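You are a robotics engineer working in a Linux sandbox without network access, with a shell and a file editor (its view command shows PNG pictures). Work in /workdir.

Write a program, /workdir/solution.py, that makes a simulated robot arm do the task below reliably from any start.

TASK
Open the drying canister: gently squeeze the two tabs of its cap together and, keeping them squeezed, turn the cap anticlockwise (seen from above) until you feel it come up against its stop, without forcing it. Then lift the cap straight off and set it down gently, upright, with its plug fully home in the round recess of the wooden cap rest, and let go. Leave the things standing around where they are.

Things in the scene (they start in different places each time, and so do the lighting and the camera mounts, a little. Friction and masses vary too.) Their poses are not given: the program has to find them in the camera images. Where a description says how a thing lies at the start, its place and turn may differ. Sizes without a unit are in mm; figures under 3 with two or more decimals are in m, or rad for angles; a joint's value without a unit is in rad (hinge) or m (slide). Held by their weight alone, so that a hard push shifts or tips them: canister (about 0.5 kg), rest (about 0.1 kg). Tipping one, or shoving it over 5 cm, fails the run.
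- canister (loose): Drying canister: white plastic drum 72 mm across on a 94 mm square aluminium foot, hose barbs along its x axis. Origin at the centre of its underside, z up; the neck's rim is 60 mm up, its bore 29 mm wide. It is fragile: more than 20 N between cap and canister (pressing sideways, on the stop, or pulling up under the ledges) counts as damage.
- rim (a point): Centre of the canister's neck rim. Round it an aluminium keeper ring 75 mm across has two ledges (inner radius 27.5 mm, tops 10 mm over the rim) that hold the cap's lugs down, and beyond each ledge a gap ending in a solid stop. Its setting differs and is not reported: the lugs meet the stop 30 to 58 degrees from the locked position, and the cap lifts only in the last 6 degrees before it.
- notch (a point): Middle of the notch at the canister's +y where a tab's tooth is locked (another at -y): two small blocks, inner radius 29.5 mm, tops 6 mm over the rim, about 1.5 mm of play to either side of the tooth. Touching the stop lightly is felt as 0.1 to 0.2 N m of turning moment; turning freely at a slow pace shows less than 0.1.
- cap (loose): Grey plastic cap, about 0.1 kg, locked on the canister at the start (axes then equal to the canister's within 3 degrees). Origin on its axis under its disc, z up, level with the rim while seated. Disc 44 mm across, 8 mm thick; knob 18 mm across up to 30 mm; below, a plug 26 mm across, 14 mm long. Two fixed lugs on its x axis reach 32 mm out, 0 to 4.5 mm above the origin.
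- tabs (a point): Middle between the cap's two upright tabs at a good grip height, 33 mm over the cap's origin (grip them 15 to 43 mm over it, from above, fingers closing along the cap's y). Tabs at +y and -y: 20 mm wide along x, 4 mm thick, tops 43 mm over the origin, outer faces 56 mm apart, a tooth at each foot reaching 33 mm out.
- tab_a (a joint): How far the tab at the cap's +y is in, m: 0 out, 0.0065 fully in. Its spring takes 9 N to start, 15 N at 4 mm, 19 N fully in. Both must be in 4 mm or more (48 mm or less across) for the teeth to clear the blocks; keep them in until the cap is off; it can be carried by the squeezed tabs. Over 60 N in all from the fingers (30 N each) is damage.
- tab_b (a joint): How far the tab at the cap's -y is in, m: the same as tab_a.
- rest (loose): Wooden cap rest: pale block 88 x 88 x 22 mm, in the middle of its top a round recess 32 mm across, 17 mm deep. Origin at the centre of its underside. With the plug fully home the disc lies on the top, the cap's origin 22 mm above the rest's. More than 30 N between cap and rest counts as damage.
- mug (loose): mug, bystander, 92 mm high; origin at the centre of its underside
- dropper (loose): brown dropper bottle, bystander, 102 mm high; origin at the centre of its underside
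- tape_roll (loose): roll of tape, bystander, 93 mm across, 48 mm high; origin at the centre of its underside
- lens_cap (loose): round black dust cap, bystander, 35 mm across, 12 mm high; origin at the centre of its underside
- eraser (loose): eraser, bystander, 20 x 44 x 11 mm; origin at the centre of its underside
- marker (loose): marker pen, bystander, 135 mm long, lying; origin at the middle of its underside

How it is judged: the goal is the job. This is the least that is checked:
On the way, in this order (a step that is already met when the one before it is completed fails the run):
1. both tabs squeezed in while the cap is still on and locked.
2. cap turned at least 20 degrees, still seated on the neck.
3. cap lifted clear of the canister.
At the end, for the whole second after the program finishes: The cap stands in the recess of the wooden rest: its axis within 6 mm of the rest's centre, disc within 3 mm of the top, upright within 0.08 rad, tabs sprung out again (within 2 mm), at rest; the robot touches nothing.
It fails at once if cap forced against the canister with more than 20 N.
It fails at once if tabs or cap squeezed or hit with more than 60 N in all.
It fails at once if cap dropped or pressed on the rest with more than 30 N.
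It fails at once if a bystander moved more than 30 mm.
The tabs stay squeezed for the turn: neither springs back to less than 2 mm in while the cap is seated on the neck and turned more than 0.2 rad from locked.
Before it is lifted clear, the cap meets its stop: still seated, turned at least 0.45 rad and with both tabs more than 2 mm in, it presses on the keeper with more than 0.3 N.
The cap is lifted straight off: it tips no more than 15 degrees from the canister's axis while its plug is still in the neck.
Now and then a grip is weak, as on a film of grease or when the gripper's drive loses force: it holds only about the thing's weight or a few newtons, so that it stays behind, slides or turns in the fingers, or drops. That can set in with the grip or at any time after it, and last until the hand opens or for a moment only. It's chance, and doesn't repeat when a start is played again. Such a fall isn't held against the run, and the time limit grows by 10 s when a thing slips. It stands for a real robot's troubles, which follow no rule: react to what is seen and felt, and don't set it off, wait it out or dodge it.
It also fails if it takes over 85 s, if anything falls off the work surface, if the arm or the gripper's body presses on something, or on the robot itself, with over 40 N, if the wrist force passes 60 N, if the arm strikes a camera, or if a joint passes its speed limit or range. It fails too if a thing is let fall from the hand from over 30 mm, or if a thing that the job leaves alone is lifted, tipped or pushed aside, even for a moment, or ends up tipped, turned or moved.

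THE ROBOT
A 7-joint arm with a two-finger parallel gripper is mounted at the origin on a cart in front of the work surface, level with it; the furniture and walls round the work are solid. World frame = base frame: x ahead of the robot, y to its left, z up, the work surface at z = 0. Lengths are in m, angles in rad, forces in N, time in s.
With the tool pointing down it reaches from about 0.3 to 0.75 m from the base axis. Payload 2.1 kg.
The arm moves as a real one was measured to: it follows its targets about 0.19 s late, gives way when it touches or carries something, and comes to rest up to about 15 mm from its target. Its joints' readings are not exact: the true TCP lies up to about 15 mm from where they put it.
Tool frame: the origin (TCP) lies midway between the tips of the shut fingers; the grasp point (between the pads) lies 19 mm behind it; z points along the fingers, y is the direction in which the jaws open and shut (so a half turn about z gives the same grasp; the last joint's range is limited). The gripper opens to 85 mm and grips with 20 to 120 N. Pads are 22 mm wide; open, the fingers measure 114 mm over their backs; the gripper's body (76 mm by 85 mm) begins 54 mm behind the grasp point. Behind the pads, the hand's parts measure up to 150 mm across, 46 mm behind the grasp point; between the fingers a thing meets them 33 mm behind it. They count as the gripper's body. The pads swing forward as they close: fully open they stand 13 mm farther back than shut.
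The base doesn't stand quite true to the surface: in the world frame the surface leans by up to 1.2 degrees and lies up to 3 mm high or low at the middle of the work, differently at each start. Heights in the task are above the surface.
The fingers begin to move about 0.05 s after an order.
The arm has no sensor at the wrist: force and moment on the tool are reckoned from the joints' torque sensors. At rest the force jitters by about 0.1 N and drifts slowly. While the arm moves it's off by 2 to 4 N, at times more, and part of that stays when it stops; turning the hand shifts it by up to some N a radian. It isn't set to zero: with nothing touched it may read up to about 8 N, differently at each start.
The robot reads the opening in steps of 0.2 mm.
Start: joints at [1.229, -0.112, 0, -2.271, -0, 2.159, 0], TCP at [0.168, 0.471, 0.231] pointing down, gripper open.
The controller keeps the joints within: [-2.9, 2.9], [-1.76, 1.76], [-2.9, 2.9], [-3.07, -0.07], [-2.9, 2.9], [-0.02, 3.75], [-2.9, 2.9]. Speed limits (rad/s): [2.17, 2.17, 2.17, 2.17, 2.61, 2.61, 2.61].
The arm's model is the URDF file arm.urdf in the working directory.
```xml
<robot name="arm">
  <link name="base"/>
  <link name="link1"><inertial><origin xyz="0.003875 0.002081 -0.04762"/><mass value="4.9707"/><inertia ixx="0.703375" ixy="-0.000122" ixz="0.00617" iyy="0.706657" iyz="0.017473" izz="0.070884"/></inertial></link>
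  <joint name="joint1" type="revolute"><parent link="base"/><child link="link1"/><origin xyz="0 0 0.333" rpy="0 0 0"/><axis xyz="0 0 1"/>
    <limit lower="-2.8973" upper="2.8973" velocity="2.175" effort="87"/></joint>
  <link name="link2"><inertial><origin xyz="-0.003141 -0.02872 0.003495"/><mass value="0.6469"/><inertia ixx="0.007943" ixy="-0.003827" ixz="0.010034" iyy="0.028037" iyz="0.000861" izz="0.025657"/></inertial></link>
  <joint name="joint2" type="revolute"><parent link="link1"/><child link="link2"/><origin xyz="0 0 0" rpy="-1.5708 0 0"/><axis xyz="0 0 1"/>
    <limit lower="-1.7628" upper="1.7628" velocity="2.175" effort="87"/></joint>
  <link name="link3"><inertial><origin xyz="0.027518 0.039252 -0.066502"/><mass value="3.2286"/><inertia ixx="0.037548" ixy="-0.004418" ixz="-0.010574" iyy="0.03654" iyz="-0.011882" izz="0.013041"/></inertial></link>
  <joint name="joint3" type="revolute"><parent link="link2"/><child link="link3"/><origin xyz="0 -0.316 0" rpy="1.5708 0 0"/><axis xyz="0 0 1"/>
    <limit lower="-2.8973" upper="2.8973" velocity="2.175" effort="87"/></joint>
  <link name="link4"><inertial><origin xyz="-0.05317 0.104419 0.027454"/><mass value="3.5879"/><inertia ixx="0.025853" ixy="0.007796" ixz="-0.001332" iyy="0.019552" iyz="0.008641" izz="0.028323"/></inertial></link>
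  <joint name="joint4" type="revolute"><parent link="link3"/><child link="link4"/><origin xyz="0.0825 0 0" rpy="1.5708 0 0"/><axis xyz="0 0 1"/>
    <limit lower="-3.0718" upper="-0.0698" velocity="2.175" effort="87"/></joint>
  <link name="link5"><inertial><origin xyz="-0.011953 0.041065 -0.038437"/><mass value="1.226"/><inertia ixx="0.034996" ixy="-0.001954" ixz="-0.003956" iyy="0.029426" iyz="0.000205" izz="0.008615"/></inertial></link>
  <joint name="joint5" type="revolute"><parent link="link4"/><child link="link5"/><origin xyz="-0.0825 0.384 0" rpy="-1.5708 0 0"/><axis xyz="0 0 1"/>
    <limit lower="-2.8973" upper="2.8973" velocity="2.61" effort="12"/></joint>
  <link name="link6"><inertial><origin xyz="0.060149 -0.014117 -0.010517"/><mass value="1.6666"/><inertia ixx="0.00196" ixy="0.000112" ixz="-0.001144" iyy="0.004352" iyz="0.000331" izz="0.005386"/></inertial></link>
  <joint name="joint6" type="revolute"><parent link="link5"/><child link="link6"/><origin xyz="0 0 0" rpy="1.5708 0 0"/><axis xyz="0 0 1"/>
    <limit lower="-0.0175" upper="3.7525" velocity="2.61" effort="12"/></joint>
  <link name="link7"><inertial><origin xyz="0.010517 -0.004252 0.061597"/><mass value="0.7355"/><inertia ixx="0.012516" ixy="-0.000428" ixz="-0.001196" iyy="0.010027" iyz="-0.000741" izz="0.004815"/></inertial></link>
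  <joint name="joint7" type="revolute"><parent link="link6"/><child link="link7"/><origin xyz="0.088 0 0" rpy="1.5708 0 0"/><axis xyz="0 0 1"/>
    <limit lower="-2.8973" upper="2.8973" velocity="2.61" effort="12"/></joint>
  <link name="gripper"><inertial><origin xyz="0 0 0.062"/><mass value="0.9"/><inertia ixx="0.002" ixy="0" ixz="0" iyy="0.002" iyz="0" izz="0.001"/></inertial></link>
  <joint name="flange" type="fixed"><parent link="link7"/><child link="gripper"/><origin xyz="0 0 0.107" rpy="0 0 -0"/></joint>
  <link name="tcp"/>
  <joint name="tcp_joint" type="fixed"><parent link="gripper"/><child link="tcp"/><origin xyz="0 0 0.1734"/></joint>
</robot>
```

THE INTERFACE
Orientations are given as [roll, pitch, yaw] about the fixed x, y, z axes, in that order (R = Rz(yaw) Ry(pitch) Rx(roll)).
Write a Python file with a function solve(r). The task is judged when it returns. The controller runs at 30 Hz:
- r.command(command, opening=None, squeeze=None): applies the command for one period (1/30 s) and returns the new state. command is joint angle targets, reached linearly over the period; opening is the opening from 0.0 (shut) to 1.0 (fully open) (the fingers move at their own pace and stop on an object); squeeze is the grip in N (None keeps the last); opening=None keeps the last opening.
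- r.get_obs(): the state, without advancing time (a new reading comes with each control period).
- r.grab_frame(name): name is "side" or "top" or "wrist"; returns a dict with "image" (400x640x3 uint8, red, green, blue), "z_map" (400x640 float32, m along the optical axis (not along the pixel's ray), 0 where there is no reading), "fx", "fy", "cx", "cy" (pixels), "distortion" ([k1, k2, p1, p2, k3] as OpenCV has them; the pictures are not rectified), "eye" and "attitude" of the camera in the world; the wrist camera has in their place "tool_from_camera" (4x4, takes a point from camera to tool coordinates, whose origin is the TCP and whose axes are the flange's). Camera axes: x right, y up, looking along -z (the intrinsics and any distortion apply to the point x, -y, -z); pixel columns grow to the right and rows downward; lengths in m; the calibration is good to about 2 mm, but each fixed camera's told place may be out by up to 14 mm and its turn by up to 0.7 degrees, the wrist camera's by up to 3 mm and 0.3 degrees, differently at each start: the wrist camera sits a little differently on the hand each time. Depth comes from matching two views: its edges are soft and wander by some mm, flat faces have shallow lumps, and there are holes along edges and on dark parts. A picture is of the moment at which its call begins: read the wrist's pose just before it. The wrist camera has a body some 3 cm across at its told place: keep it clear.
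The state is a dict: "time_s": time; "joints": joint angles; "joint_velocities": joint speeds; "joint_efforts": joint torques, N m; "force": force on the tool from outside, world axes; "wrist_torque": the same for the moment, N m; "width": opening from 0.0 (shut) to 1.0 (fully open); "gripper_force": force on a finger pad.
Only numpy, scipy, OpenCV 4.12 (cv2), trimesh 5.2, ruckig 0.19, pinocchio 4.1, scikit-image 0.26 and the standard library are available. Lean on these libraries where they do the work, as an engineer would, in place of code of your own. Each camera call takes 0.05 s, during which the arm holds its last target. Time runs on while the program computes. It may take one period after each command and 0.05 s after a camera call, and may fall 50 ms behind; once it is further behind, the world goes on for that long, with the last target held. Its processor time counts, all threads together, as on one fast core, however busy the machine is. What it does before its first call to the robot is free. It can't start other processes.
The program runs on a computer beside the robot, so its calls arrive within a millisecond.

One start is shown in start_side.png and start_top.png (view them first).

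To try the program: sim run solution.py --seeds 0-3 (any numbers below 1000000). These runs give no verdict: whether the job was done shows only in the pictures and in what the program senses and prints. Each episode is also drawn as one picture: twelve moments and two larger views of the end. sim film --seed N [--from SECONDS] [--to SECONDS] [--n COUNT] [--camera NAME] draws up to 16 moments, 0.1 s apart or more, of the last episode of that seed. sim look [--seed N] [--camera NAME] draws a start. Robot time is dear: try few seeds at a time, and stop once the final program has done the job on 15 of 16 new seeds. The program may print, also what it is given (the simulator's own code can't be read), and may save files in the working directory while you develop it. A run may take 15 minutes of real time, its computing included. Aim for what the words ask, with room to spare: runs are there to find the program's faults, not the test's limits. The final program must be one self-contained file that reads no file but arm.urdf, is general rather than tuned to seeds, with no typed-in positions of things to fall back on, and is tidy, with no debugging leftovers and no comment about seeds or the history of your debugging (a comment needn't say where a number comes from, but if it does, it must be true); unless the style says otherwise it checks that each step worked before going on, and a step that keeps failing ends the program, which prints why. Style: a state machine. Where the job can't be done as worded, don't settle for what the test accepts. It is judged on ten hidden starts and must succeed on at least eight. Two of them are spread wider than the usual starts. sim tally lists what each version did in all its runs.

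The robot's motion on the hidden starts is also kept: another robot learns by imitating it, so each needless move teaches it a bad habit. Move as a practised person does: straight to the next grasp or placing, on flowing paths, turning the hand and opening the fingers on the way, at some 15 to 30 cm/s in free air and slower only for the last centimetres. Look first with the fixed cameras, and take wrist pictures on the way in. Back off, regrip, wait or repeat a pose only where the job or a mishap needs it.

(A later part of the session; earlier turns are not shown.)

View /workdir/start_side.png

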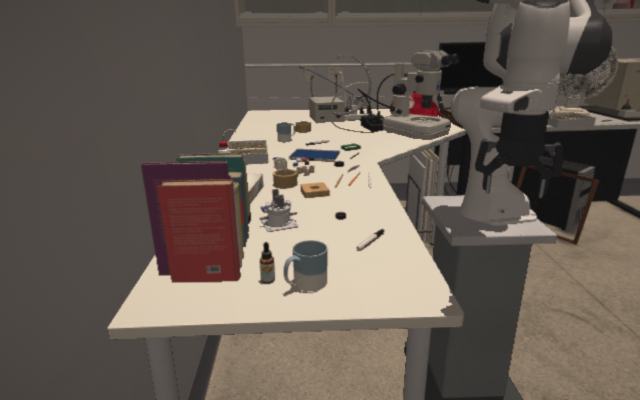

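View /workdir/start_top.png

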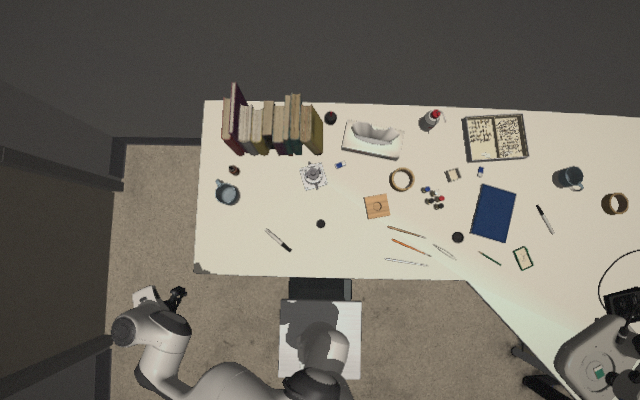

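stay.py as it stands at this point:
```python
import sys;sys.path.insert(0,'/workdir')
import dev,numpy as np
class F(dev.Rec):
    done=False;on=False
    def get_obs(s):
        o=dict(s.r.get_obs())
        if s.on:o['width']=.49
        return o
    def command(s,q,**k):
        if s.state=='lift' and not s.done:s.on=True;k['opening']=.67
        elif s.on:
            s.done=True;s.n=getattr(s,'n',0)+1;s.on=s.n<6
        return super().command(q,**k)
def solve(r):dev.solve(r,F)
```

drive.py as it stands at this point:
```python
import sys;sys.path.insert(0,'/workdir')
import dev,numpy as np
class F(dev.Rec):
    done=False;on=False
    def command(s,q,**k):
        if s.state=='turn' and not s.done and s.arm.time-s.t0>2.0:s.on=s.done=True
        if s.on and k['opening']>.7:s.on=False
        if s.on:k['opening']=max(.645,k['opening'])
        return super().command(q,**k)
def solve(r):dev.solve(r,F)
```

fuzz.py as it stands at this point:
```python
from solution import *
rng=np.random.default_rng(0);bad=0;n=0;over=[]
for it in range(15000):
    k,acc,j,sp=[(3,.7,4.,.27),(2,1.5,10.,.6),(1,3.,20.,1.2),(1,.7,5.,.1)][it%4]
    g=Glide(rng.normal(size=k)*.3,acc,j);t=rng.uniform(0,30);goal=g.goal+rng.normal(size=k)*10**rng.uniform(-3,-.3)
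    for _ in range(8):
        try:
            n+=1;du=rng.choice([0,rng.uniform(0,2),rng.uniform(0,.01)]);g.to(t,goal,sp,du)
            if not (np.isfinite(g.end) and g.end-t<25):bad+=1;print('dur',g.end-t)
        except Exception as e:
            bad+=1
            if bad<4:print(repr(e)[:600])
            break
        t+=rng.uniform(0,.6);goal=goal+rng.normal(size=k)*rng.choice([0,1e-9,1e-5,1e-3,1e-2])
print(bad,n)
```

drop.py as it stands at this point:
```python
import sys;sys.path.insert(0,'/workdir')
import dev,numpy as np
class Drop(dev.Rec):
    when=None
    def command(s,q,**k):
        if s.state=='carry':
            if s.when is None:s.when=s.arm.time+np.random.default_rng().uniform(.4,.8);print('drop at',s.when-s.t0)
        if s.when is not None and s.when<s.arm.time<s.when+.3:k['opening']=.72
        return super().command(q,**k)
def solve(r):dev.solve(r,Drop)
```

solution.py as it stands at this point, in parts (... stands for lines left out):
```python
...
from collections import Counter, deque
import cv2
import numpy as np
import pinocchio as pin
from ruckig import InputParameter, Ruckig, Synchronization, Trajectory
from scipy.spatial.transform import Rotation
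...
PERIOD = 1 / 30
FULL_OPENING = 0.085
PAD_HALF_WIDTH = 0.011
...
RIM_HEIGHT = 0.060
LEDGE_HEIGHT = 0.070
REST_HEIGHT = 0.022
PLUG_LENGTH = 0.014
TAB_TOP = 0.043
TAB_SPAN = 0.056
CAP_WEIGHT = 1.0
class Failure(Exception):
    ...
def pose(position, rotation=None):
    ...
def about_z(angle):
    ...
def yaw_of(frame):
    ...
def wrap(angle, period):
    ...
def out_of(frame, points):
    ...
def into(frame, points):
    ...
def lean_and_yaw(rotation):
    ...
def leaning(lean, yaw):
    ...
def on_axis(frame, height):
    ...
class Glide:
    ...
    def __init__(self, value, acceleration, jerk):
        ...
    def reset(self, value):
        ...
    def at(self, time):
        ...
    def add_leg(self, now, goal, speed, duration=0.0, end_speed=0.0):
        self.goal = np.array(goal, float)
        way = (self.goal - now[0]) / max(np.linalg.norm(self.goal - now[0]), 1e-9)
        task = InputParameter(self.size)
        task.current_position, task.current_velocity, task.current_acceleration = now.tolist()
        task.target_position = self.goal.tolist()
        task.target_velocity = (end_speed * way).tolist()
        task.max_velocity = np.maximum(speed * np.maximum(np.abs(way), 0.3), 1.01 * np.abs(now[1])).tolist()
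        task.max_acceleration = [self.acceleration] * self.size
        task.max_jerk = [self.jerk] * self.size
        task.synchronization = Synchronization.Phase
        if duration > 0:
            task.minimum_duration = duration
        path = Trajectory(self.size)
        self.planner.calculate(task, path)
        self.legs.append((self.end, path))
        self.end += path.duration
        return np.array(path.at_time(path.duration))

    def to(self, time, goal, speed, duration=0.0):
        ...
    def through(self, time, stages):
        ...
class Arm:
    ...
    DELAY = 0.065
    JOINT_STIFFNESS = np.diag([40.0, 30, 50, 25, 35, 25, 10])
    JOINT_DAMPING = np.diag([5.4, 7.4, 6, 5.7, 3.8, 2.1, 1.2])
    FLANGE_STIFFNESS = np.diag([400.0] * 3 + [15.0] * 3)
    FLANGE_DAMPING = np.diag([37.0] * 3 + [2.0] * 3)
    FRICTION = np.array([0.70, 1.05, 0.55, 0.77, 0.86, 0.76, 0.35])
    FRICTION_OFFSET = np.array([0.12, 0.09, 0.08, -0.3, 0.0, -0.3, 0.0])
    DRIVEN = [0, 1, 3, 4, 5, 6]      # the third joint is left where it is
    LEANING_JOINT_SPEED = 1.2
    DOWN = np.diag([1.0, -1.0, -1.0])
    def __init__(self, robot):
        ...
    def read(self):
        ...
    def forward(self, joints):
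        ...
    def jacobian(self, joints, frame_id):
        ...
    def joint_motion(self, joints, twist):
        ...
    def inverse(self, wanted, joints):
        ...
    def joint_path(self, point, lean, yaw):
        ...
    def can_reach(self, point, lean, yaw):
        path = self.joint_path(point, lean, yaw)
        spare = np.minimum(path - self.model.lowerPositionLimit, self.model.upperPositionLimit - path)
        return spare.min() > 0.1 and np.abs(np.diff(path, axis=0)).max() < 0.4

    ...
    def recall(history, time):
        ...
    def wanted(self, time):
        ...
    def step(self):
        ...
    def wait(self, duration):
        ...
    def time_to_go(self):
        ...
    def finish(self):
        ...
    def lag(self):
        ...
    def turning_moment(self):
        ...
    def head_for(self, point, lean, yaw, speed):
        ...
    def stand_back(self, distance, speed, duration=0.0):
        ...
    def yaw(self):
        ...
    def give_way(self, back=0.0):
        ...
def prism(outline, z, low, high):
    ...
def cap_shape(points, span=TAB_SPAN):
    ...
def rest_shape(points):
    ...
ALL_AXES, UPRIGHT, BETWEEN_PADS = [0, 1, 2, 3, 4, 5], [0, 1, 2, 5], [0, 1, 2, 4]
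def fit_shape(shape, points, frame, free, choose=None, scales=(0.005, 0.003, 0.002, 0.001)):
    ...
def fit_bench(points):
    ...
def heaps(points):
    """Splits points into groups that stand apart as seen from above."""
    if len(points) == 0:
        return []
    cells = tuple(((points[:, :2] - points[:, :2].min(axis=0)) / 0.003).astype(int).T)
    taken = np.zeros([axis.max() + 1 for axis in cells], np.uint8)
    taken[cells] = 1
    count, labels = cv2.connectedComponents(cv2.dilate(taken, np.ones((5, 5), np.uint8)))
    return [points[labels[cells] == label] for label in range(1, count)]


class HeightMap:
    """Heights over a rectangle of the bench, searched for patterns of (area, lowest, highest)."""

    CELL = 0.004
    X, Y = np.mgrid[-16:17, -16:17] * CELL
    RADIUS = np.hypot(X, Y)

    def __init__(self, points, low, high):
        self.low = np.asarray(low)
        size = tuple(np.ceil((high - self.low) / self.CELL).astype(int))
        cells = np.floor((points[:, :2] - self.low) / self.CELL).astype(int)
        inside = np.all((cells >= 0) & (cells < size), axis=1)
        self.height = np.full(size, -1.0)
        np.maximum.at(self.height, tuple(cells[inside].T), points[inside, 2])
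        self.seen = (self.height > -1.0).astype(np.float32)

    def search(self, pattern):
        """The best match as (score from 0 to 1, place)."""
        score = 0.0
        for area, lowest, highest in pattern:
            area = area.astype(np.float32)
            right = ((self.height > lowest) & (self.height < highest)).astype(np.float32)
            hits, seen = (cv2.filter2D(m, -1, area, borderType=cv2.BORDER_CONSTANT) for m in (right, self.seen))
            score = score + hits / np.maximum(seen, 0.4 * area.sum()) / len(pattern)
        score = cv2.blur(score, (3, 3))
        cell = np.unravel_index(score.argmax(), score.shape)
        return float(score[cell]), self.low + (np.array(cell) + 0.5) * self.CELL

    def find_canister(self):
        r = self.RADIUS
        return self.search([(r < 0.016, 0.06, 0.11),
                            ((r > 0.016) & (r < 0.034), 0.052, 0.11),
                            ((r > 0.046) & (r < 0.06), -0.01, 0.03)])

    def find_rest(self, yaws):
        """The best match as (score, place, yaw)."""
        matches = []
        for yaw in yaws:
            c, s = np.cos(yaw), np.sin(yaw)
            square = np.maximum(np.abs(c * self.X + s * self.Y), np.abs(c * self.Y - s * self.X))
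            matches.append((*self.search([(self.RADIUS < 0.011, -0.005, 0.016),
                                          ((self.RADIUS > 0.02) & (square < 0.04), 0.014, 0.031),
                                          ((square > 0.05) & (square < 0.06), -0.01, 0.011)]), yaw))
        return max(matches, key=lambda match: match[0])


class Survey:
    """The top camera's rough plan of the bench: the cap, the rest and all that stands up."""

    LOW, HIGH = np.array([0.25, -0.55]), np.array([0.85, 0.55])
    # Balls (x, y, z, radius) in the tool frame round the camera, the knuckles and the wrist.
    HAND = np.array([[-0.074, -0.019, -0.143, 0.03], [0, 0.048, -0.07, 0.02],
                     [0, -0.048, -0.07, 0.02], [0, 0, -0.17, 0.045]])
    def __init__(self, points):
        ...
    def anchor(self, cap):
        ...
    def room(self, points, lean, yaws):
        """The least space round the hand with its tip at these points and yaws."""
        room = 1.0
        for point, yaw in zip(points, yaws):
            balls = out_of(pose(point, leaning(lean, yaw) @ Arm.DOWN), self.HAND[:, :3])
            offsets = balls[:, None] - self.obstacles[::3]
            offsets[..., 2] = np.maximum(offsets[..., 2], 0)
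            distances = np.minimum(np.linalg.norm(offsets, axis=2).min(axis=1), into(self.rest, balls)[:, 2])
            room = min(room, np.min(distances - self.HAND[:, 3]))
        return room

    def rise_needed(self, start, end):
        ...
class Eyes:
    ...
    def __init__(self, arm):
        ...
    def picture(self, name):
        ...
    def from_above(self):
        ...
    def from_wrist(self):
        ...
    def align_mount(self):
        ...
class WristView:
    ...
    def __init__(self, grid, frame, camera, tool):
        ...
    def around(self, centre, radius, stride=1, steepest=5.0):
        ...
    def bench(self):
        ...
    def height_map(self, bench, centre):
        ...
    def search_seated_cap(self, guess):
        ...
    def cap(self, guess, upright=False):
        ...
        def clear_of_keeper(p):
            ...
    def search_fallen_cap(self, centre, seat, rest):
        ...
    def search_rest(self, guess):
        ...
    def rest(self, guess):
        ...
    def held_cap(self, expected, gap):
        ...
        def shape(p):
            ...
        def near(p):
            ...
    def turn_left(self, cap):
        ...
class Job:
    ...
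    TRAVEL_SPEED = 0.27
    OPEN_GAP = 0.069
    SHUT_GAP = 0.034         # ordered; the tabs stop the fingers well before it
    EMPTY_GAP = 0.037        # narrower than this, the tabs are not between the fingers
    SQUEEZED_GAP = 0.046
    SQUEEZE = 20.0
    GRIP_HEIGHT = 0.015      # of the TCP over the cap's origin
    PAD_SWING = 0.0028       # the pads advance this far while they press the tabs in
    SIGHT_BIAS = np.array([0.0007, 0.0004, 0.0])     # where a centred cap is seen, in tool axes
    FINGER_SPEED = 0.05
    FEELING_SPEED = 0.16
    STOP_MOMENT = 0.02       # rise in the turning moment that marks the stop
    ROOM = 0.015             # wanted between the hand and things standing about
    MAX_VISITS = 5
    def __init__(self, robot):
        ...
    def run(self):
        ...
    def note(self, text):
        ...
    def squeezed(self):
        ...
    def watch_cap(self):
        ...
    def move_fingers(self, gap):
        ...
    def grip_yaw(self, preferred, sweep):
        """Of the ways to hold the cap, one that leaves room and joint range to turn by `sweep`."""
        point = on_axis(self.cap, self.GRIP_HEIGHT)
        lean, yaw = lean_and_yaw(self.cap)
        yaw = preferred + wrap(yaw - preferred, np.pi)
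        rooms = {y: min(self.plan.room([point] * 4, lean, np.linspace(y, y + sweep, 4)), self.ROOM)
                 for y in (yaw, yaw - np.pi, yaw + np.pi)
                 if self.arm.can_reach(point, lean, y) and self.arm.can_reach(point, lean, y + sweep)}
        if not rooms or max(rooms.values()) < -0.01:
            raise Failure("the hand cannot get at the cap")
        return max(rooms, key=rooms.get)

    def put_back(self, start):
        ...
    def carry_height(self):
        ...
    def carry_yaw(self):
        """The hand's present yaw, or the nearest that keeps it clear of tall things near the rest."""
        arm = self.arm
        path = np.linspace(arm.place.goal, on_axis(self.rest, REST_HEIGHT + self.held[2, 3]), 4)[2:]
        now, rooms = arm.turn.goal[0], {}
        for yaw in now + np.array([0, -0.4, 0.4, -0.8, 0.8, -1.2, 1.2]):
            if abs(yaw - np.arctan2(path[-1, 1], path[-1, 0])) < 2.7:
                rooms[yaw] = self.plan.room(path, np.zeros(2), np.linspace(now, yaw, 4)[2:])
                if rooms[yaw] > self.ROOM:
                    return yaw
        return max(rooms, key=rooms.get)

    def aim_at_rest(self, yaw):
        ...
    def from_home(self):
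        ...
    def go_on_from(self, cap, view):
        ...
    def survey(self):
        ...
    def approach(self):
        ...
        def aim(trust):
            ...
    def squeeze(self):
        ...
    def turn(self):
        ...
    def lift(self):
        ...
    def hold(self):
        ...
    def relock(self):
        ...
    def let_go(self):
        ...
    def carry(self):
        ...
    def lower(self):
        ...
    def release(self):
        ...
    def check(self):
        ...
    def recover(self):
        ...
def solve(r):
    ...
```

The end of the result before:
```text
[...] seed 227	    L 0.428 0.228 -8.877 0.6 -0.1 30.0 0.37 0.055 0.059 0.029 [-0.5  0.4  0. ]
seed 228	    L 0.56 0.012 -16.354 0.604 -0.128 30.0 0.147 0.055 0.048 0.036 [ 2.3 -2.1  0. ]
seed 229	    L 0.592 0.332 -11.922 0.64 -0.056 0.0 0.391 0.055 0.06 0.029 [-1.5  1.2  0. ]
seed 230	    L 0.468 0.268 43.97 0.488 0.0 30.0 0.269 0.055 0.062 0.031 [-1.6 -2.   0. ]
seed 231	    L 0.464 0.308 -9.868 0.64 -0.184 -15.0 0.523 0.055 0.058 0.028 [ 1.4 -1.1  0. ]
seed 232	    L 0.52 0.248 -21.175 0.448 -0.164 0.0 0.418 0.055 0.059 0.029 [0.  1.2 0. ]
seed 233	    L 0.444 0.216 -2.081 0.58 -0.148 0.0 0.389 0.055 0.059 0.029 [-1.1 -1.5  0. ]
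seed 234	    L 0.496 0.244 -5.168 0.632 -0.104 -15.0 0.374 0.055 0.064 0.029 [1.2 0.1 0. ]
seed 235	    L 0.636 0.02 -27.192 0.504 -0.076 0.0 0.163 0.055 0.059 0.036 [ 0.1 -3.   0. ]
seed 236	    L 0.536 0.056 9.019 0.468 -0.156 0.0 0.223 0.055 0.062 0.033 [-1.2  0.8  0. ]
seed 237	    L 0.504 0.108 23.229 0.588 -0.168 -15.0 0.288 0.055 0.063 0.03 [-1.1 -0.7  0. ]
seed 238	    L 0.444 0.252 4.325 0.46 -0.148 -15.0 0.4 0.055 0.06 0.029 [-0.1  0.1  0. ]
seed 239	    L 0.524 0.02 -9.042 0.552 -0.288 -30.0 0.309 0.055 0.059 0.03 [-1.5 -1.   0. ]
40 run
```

```bash
cd /workdir; python - <<'E'
s=open('part1.py').read()
a="        self.goal = np.array(goal, float)\n        way ="
assert a in s
s=s.replace(a,"        now, self.goal = np.round(now, 7), np.round(goal, 7)     # Ruckig fails on vanishing motions\n        way =")
open('part1.py','w').write(s)
E
cat part1.py part2.py part3.py > solution.py; sed -i 's/range(15000)/range(50000)/' fuzz.py; python fuzz.py; mv data/run_* old/
(sim run stay.py --seeds 40-40; sim run drive.py --seeds 41-41; sim run drop.py --seeds 42-45) | grep -v -e drawn -e printed -e File -e '  ^' -e '~~'
```

```text
0 400000
seed 40: ran (24.08 s, 0.12 s of it while the program computed)
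  peaks (forces smoothed over 0.04 s; joint_speed as a share of its limit): {'wrist_N': 7.39, 'joint_speed': 0.28}
      6.8 s  stop felt at 47 degrees
      7.7 s  the cap slid in the fingers
     16.6 s  stop felt at 50 degrees
     22.7 s  done: the cap stands in the rest
    survey@0.0 approach@0.2 squeeze@3.5 turn@4.3 lift@7.3 relock@8.3 let_go@10.3 check@11.9 approach@11.9 squeeze@13.0 turn@13.8 lift@17.0 carry@17.9 lower@19.3 release@21.2 check@22.7
    data/run_23613.4.pkl
1 run
seed 41: ran (18.11 s, 0.12 s of it while the program computed)
  peaks (forces smoothed over 0.04 s; joint_speed as a share of its limit): {'wrist_N': 4.1, 'joint_speed': 0.31}
      6.8 s  the grip gave way while turning
     10.9 s  stop felt at 39 degrees
     16.8 s  done: the cap stands in the rest
    survey@0.0 approach@0.2 squeeze@3.8 turn@4.7 hold@6.8 let_go@6.8 check@8.4 approach@8.4 squeeze@9.5 turn@10.4 lift@11.4 carry@12.2 lower@13.4 release@15.2 check@16.8
    data/run_23647.5.pkl
1 run
seed 42: ran (21.24 s, 0.11 s of it while the program computed)
  peaks (forces smoothed over 0.04 s; joint_speed as a share of its limit): {'wrist_N': 4.26, 'joint_speed': 0.29}
      7.2 s  stop felt at 47 degrees
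    drop at 0.4711435821229575
      9.5 s  the cap has dropped
     19.9 s  done: the cap stands in the rest
    survey@0.0 approach@0.2 squeeze@3.6 turn@4.4 lift@7.7 carry@8.5 lower@9.4 recover@9.5 approach@10.4 squeeze@12.9 lift@13.7 carry@14.6 lower@16.8 release@18.4 check@19.9
    data/run_23693.0.pkl
seed 43: stopped at 13.79 s: the arm or the gripper's body pressed on something with over 40 N (gripper body/arm wrist3 on book_row_1_c4) (13.79 s, 0.23 s of it while the program computed)
  peaks (forces smoothed over 0.04 s; joint_speed as a share of its limit): {'wrist_N': 113.88, 'joint_speed': 1.02}
      7.0 s  stop felt at 37 degrees
    drop at 0.5293863192134367
      9.4 s  the cap has dropped
     12.9 s  the fingers met something on the way in
seed 44: ran (23.12 s, 0.12 s of it while the program computed)
  peaks (forces smoothed over 0.04 s; joint_speed as a share of its limit): {'wrist_N': 5.67, 'joint_speed': 0.63}
      6.7 s  stop felt at 57 degrees
    drop at 0.5647487044863677
      9.1 s  the cap has dropped
     21.8 s  done: the cap stands in the rest
    survey@0.0 approach@0.2 squeeze@2.8 turn@3.6 lift@7.2 carry@8.0 recover@9.1 approach@10.4 squeeze@14.3 lift@15.1 carry@16.0 lower@18.4 release@20.2 check@21.8
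    data/run_23703.8.pkl
seed 45: ran (12.18 s, 0.2 s of it while the program computed)
  peaks (forces smoothed over 0.04 s; joint_speed as a share of its limit): {'wrist_N': 4.46, 'joint_speed': 0.27}
      7.5 s  stop felt at 50 degrees
    drop at 0.5403252913470737
      9.9 s  the cap has dropped
     10.8 s  done: the cap stands in the rest
    survey@0.0 approach@0.2 squeeze@3.8 turn@4.6 lift@8.0 carry@8.8 lower@9.7 recover@9.9
    data/run_23673.5.pkl
4 run
```

```bash
cd /workdir; sim film --seed 43 --from 10.4 --to 13.7 --n 8 --camera side
```

```text
picture: /workdir/pics/part_1_43.png
```

View /workdir/pics/part_1_43.png

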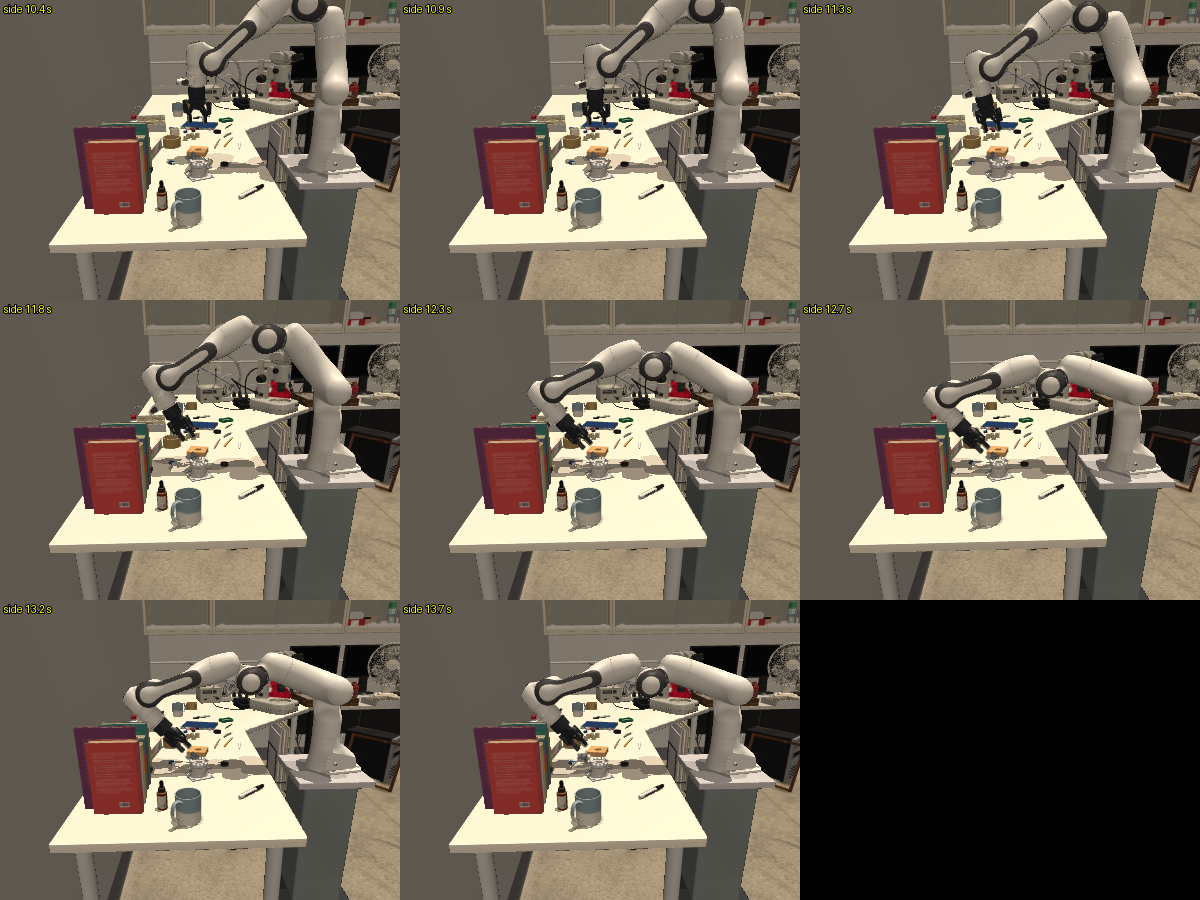

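```bash
cd /workdir; python - <<'E'
def rep(a,b):
    global s
    assert a in s,a
    s=s.replace(a,b)
s=open('part2.py').read()
rep('''[0, 0.048, -0.07, 0.02],
                     [0, -0.048, -0.07, 0.02], [0, 0, -0.17, 0.045]])''','''[0, 0.048, -0.07, 0.02], [0, -0.048, -0.07, 0.02],
                     [0, 0, -0.17, 0.045], [0, 0, -0.22, 0.055], [0, 0, -0.28, 0.06], [0, 0, -0.33, 0.055]])''')
rep("        return room\n","        return round(room, 3)\n")
open('part2.py','w').write(s)
s=open('part1.py').read()
rep("        return spare.min() > 0.1 and np.abs(np.diff(path, axis=0)).max() < 0.4","        elbow_bent = path[:, 3].max() < -0.7\n        return elbow_bent and spare.min() > 0.1 and np.abs(np.diff(path, axis=0)).max() < 0.4")
open('part1.py','w').write(s)
s=open('part3.py').read()
a=s.index("        point = on_axis(self.cap, self.GRIP_HEIGHT)\n        lean, yaw");b=s.index("            raise Failure(\"the hand cannot get")
s=s[:a]+'''        grip, above = on_axis(self.cap, self.GRIP_HEIGHT), on_axis(self.cap, self.GRIP_HEIGHT + 0.07)
        lean, nearest = lean_and_yaw(self.cap)
        nearest = preferred + wrap(nearest - preferred, np.pi)
        rooms = {}
        for yaw in (nearest, nearest - np.pi, nearest + np.pi):
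            if self.arm.can_reach(above, lean, yaw) and self.arm.can_reach(grip, lean, yaw + sweep):
                room = self.plan.room([above] + [grip] * 4, lean, [yaw, *np.linspace(yaw, yaw + sweep, 4)])
                rooms[yaw] = min(room, self.ROOM)
        if not rooms or max(rooms.values()) < -0.005:
'''+s[b:]
rep("if rooms[yaw] > self.ROOM:","if rooms[yaw] >= self.ROOM:")
open('part3.py','w').write(s)
E
cat part1.py part2.py part3.py > solution.py
cat > t12.py <<'E'
from solution import *
import pickle,glob,time
class R:
    def get_obs(s):return s.o
    def grab_frame(s,n):
        return s.d[n]
r=R()
for p in sorted(glob.glob('old/fix*')):
    r.d=pickle.load(open(p,'rb'));r.o=r.d['obs'];j=Job(r);j.survey();t=time.time();y=j.grip_yaw(0,1.05);t=time.time()-t;pl=j.plan;pt=on_axis(pl.cap,.015)
    j.arm.place.reset(pt);j.arm.turn.reset([y+1]);j.rest=pl.rest;j.held=pose([0,0,.015],Arm.DOWN);t2=time.time();cy=j.carry_yaw();t2=time.time()-t2
    print(pt[:2].round(2),round(np.degrees(y)),pl.room([pt]*4,np.zeros(2),np.linspace(y,y+1.05,4)),round(cy-y-1,2),round(t,3),round(t2,3))
for P in ([.7,.3,.145],[.72,0,.145],[.66,.36,.145],[.33,0,.075],[.3,.2,.075]):
    j=Job(r);print(P,j.arm.can_reach(np.array(P),np.zeros(2),-.8),j.arm.joint_path(np.array(P),np.zeros(2),-.8)[-1].round(2))
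E
OMP_NUM_THREADS=1 python t12.py; sed -i 's/np.random.default_rng().uniform(.4,.8)/.529/' drop.py; sim run drop.py --seeds 43-43 | tail -8
```

```text
[0.54 0.13] 28 0.055 0.0 0.005 0.001
[0.58 0.2 ] -37 0.055 0.0 0.005 0.001
[0.5  0.12] -28 0.055 0.0 0.005 0.001
[0.52 0.04] 1 0.055 0.0 0.005 0.001
[0.55 0.27] -17 0.055 0.0 0.005 0.001
[0.6  0.08] -29 0.055 0.0 0.005 0.001
[0.56 0.23] -1 0.055 0.0 0.005 0.001
[0.54 0.08] -21 0.055 0.0 0.005 0.001
[0.52 0.27] 31 0.055 0.0 0.005 0.001
[0.52 0.02] 16 0.055 0.0 0.004 0.001
[0.53 0.04] -27 0.055 0.0 0.005 0.001
[0.4  0.18] -32 0.055 0.0 0.005 0.001
[0.58 0.11] -25 0.055 0.0 0.005 0.001
[0.64 0.27] -18 0.044 0.0 0.005 0.001
[0.56 0.2 ] 18 0.055 0.0 0.005 0.001
[0.52 0.13] -24 0.055 0.0 0.006 0.001
[0.45 0.17] -10 0.055 0.0 0.005 0.001
[0.59 0.04] -12 0.055 0.0 0.005 0.001
[0.58 0.28] -30 0.055 0.0 0.005 0.001
[0.59 0.22] -24 0.055 0.0 0.005 0.001
[0.56 0.19] -6 0.055 0.0 0.005 0.001
[0.58 0.1 ] -20 0.055 0.0 0.005 0.001
[ 0.51 -0.01] 6 0.055 0.0 0.005 0.001
[0.52 0.08] -24 0.055 0.0 0.008 0.001
[0.7, 0.3, 0.145] True [ 0.4   0.8  -0.   -1.15  0.    1.96  1.2 ]
[0.72, 0, 0.145] True [-0.    0.64 -0.   -1.44  0.    2.08  0.8 ]
[0.66, 0.36, 0.145] True [ 0.5   0.76 -0.   -1.23  0.    1.99  1.3 ]
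[0.33, 0, 0.075] False [-0.   -0.28 -0.   -2.95 -0.    2.67  0.8 ]
[0.3, 0.2, 0.075] True [ 0.59 -0.19 -0.   -2.85 -0.    2.66  1.39]
      File "/workdir/solution.py", line 1120, in recover
        raise Failure("the cap cannot be found again")
    solution.Failure: the cap cannot be found again
    
    survey@0.0 approach@0.2 squeeze@3.8 turn@4.7 lift@7.4 carry@8.2 recover@9.4
    data/run_23776.3.pkl
seed 43 drawn, picture: /workdir/pics/film_123_43.png
1 run
```

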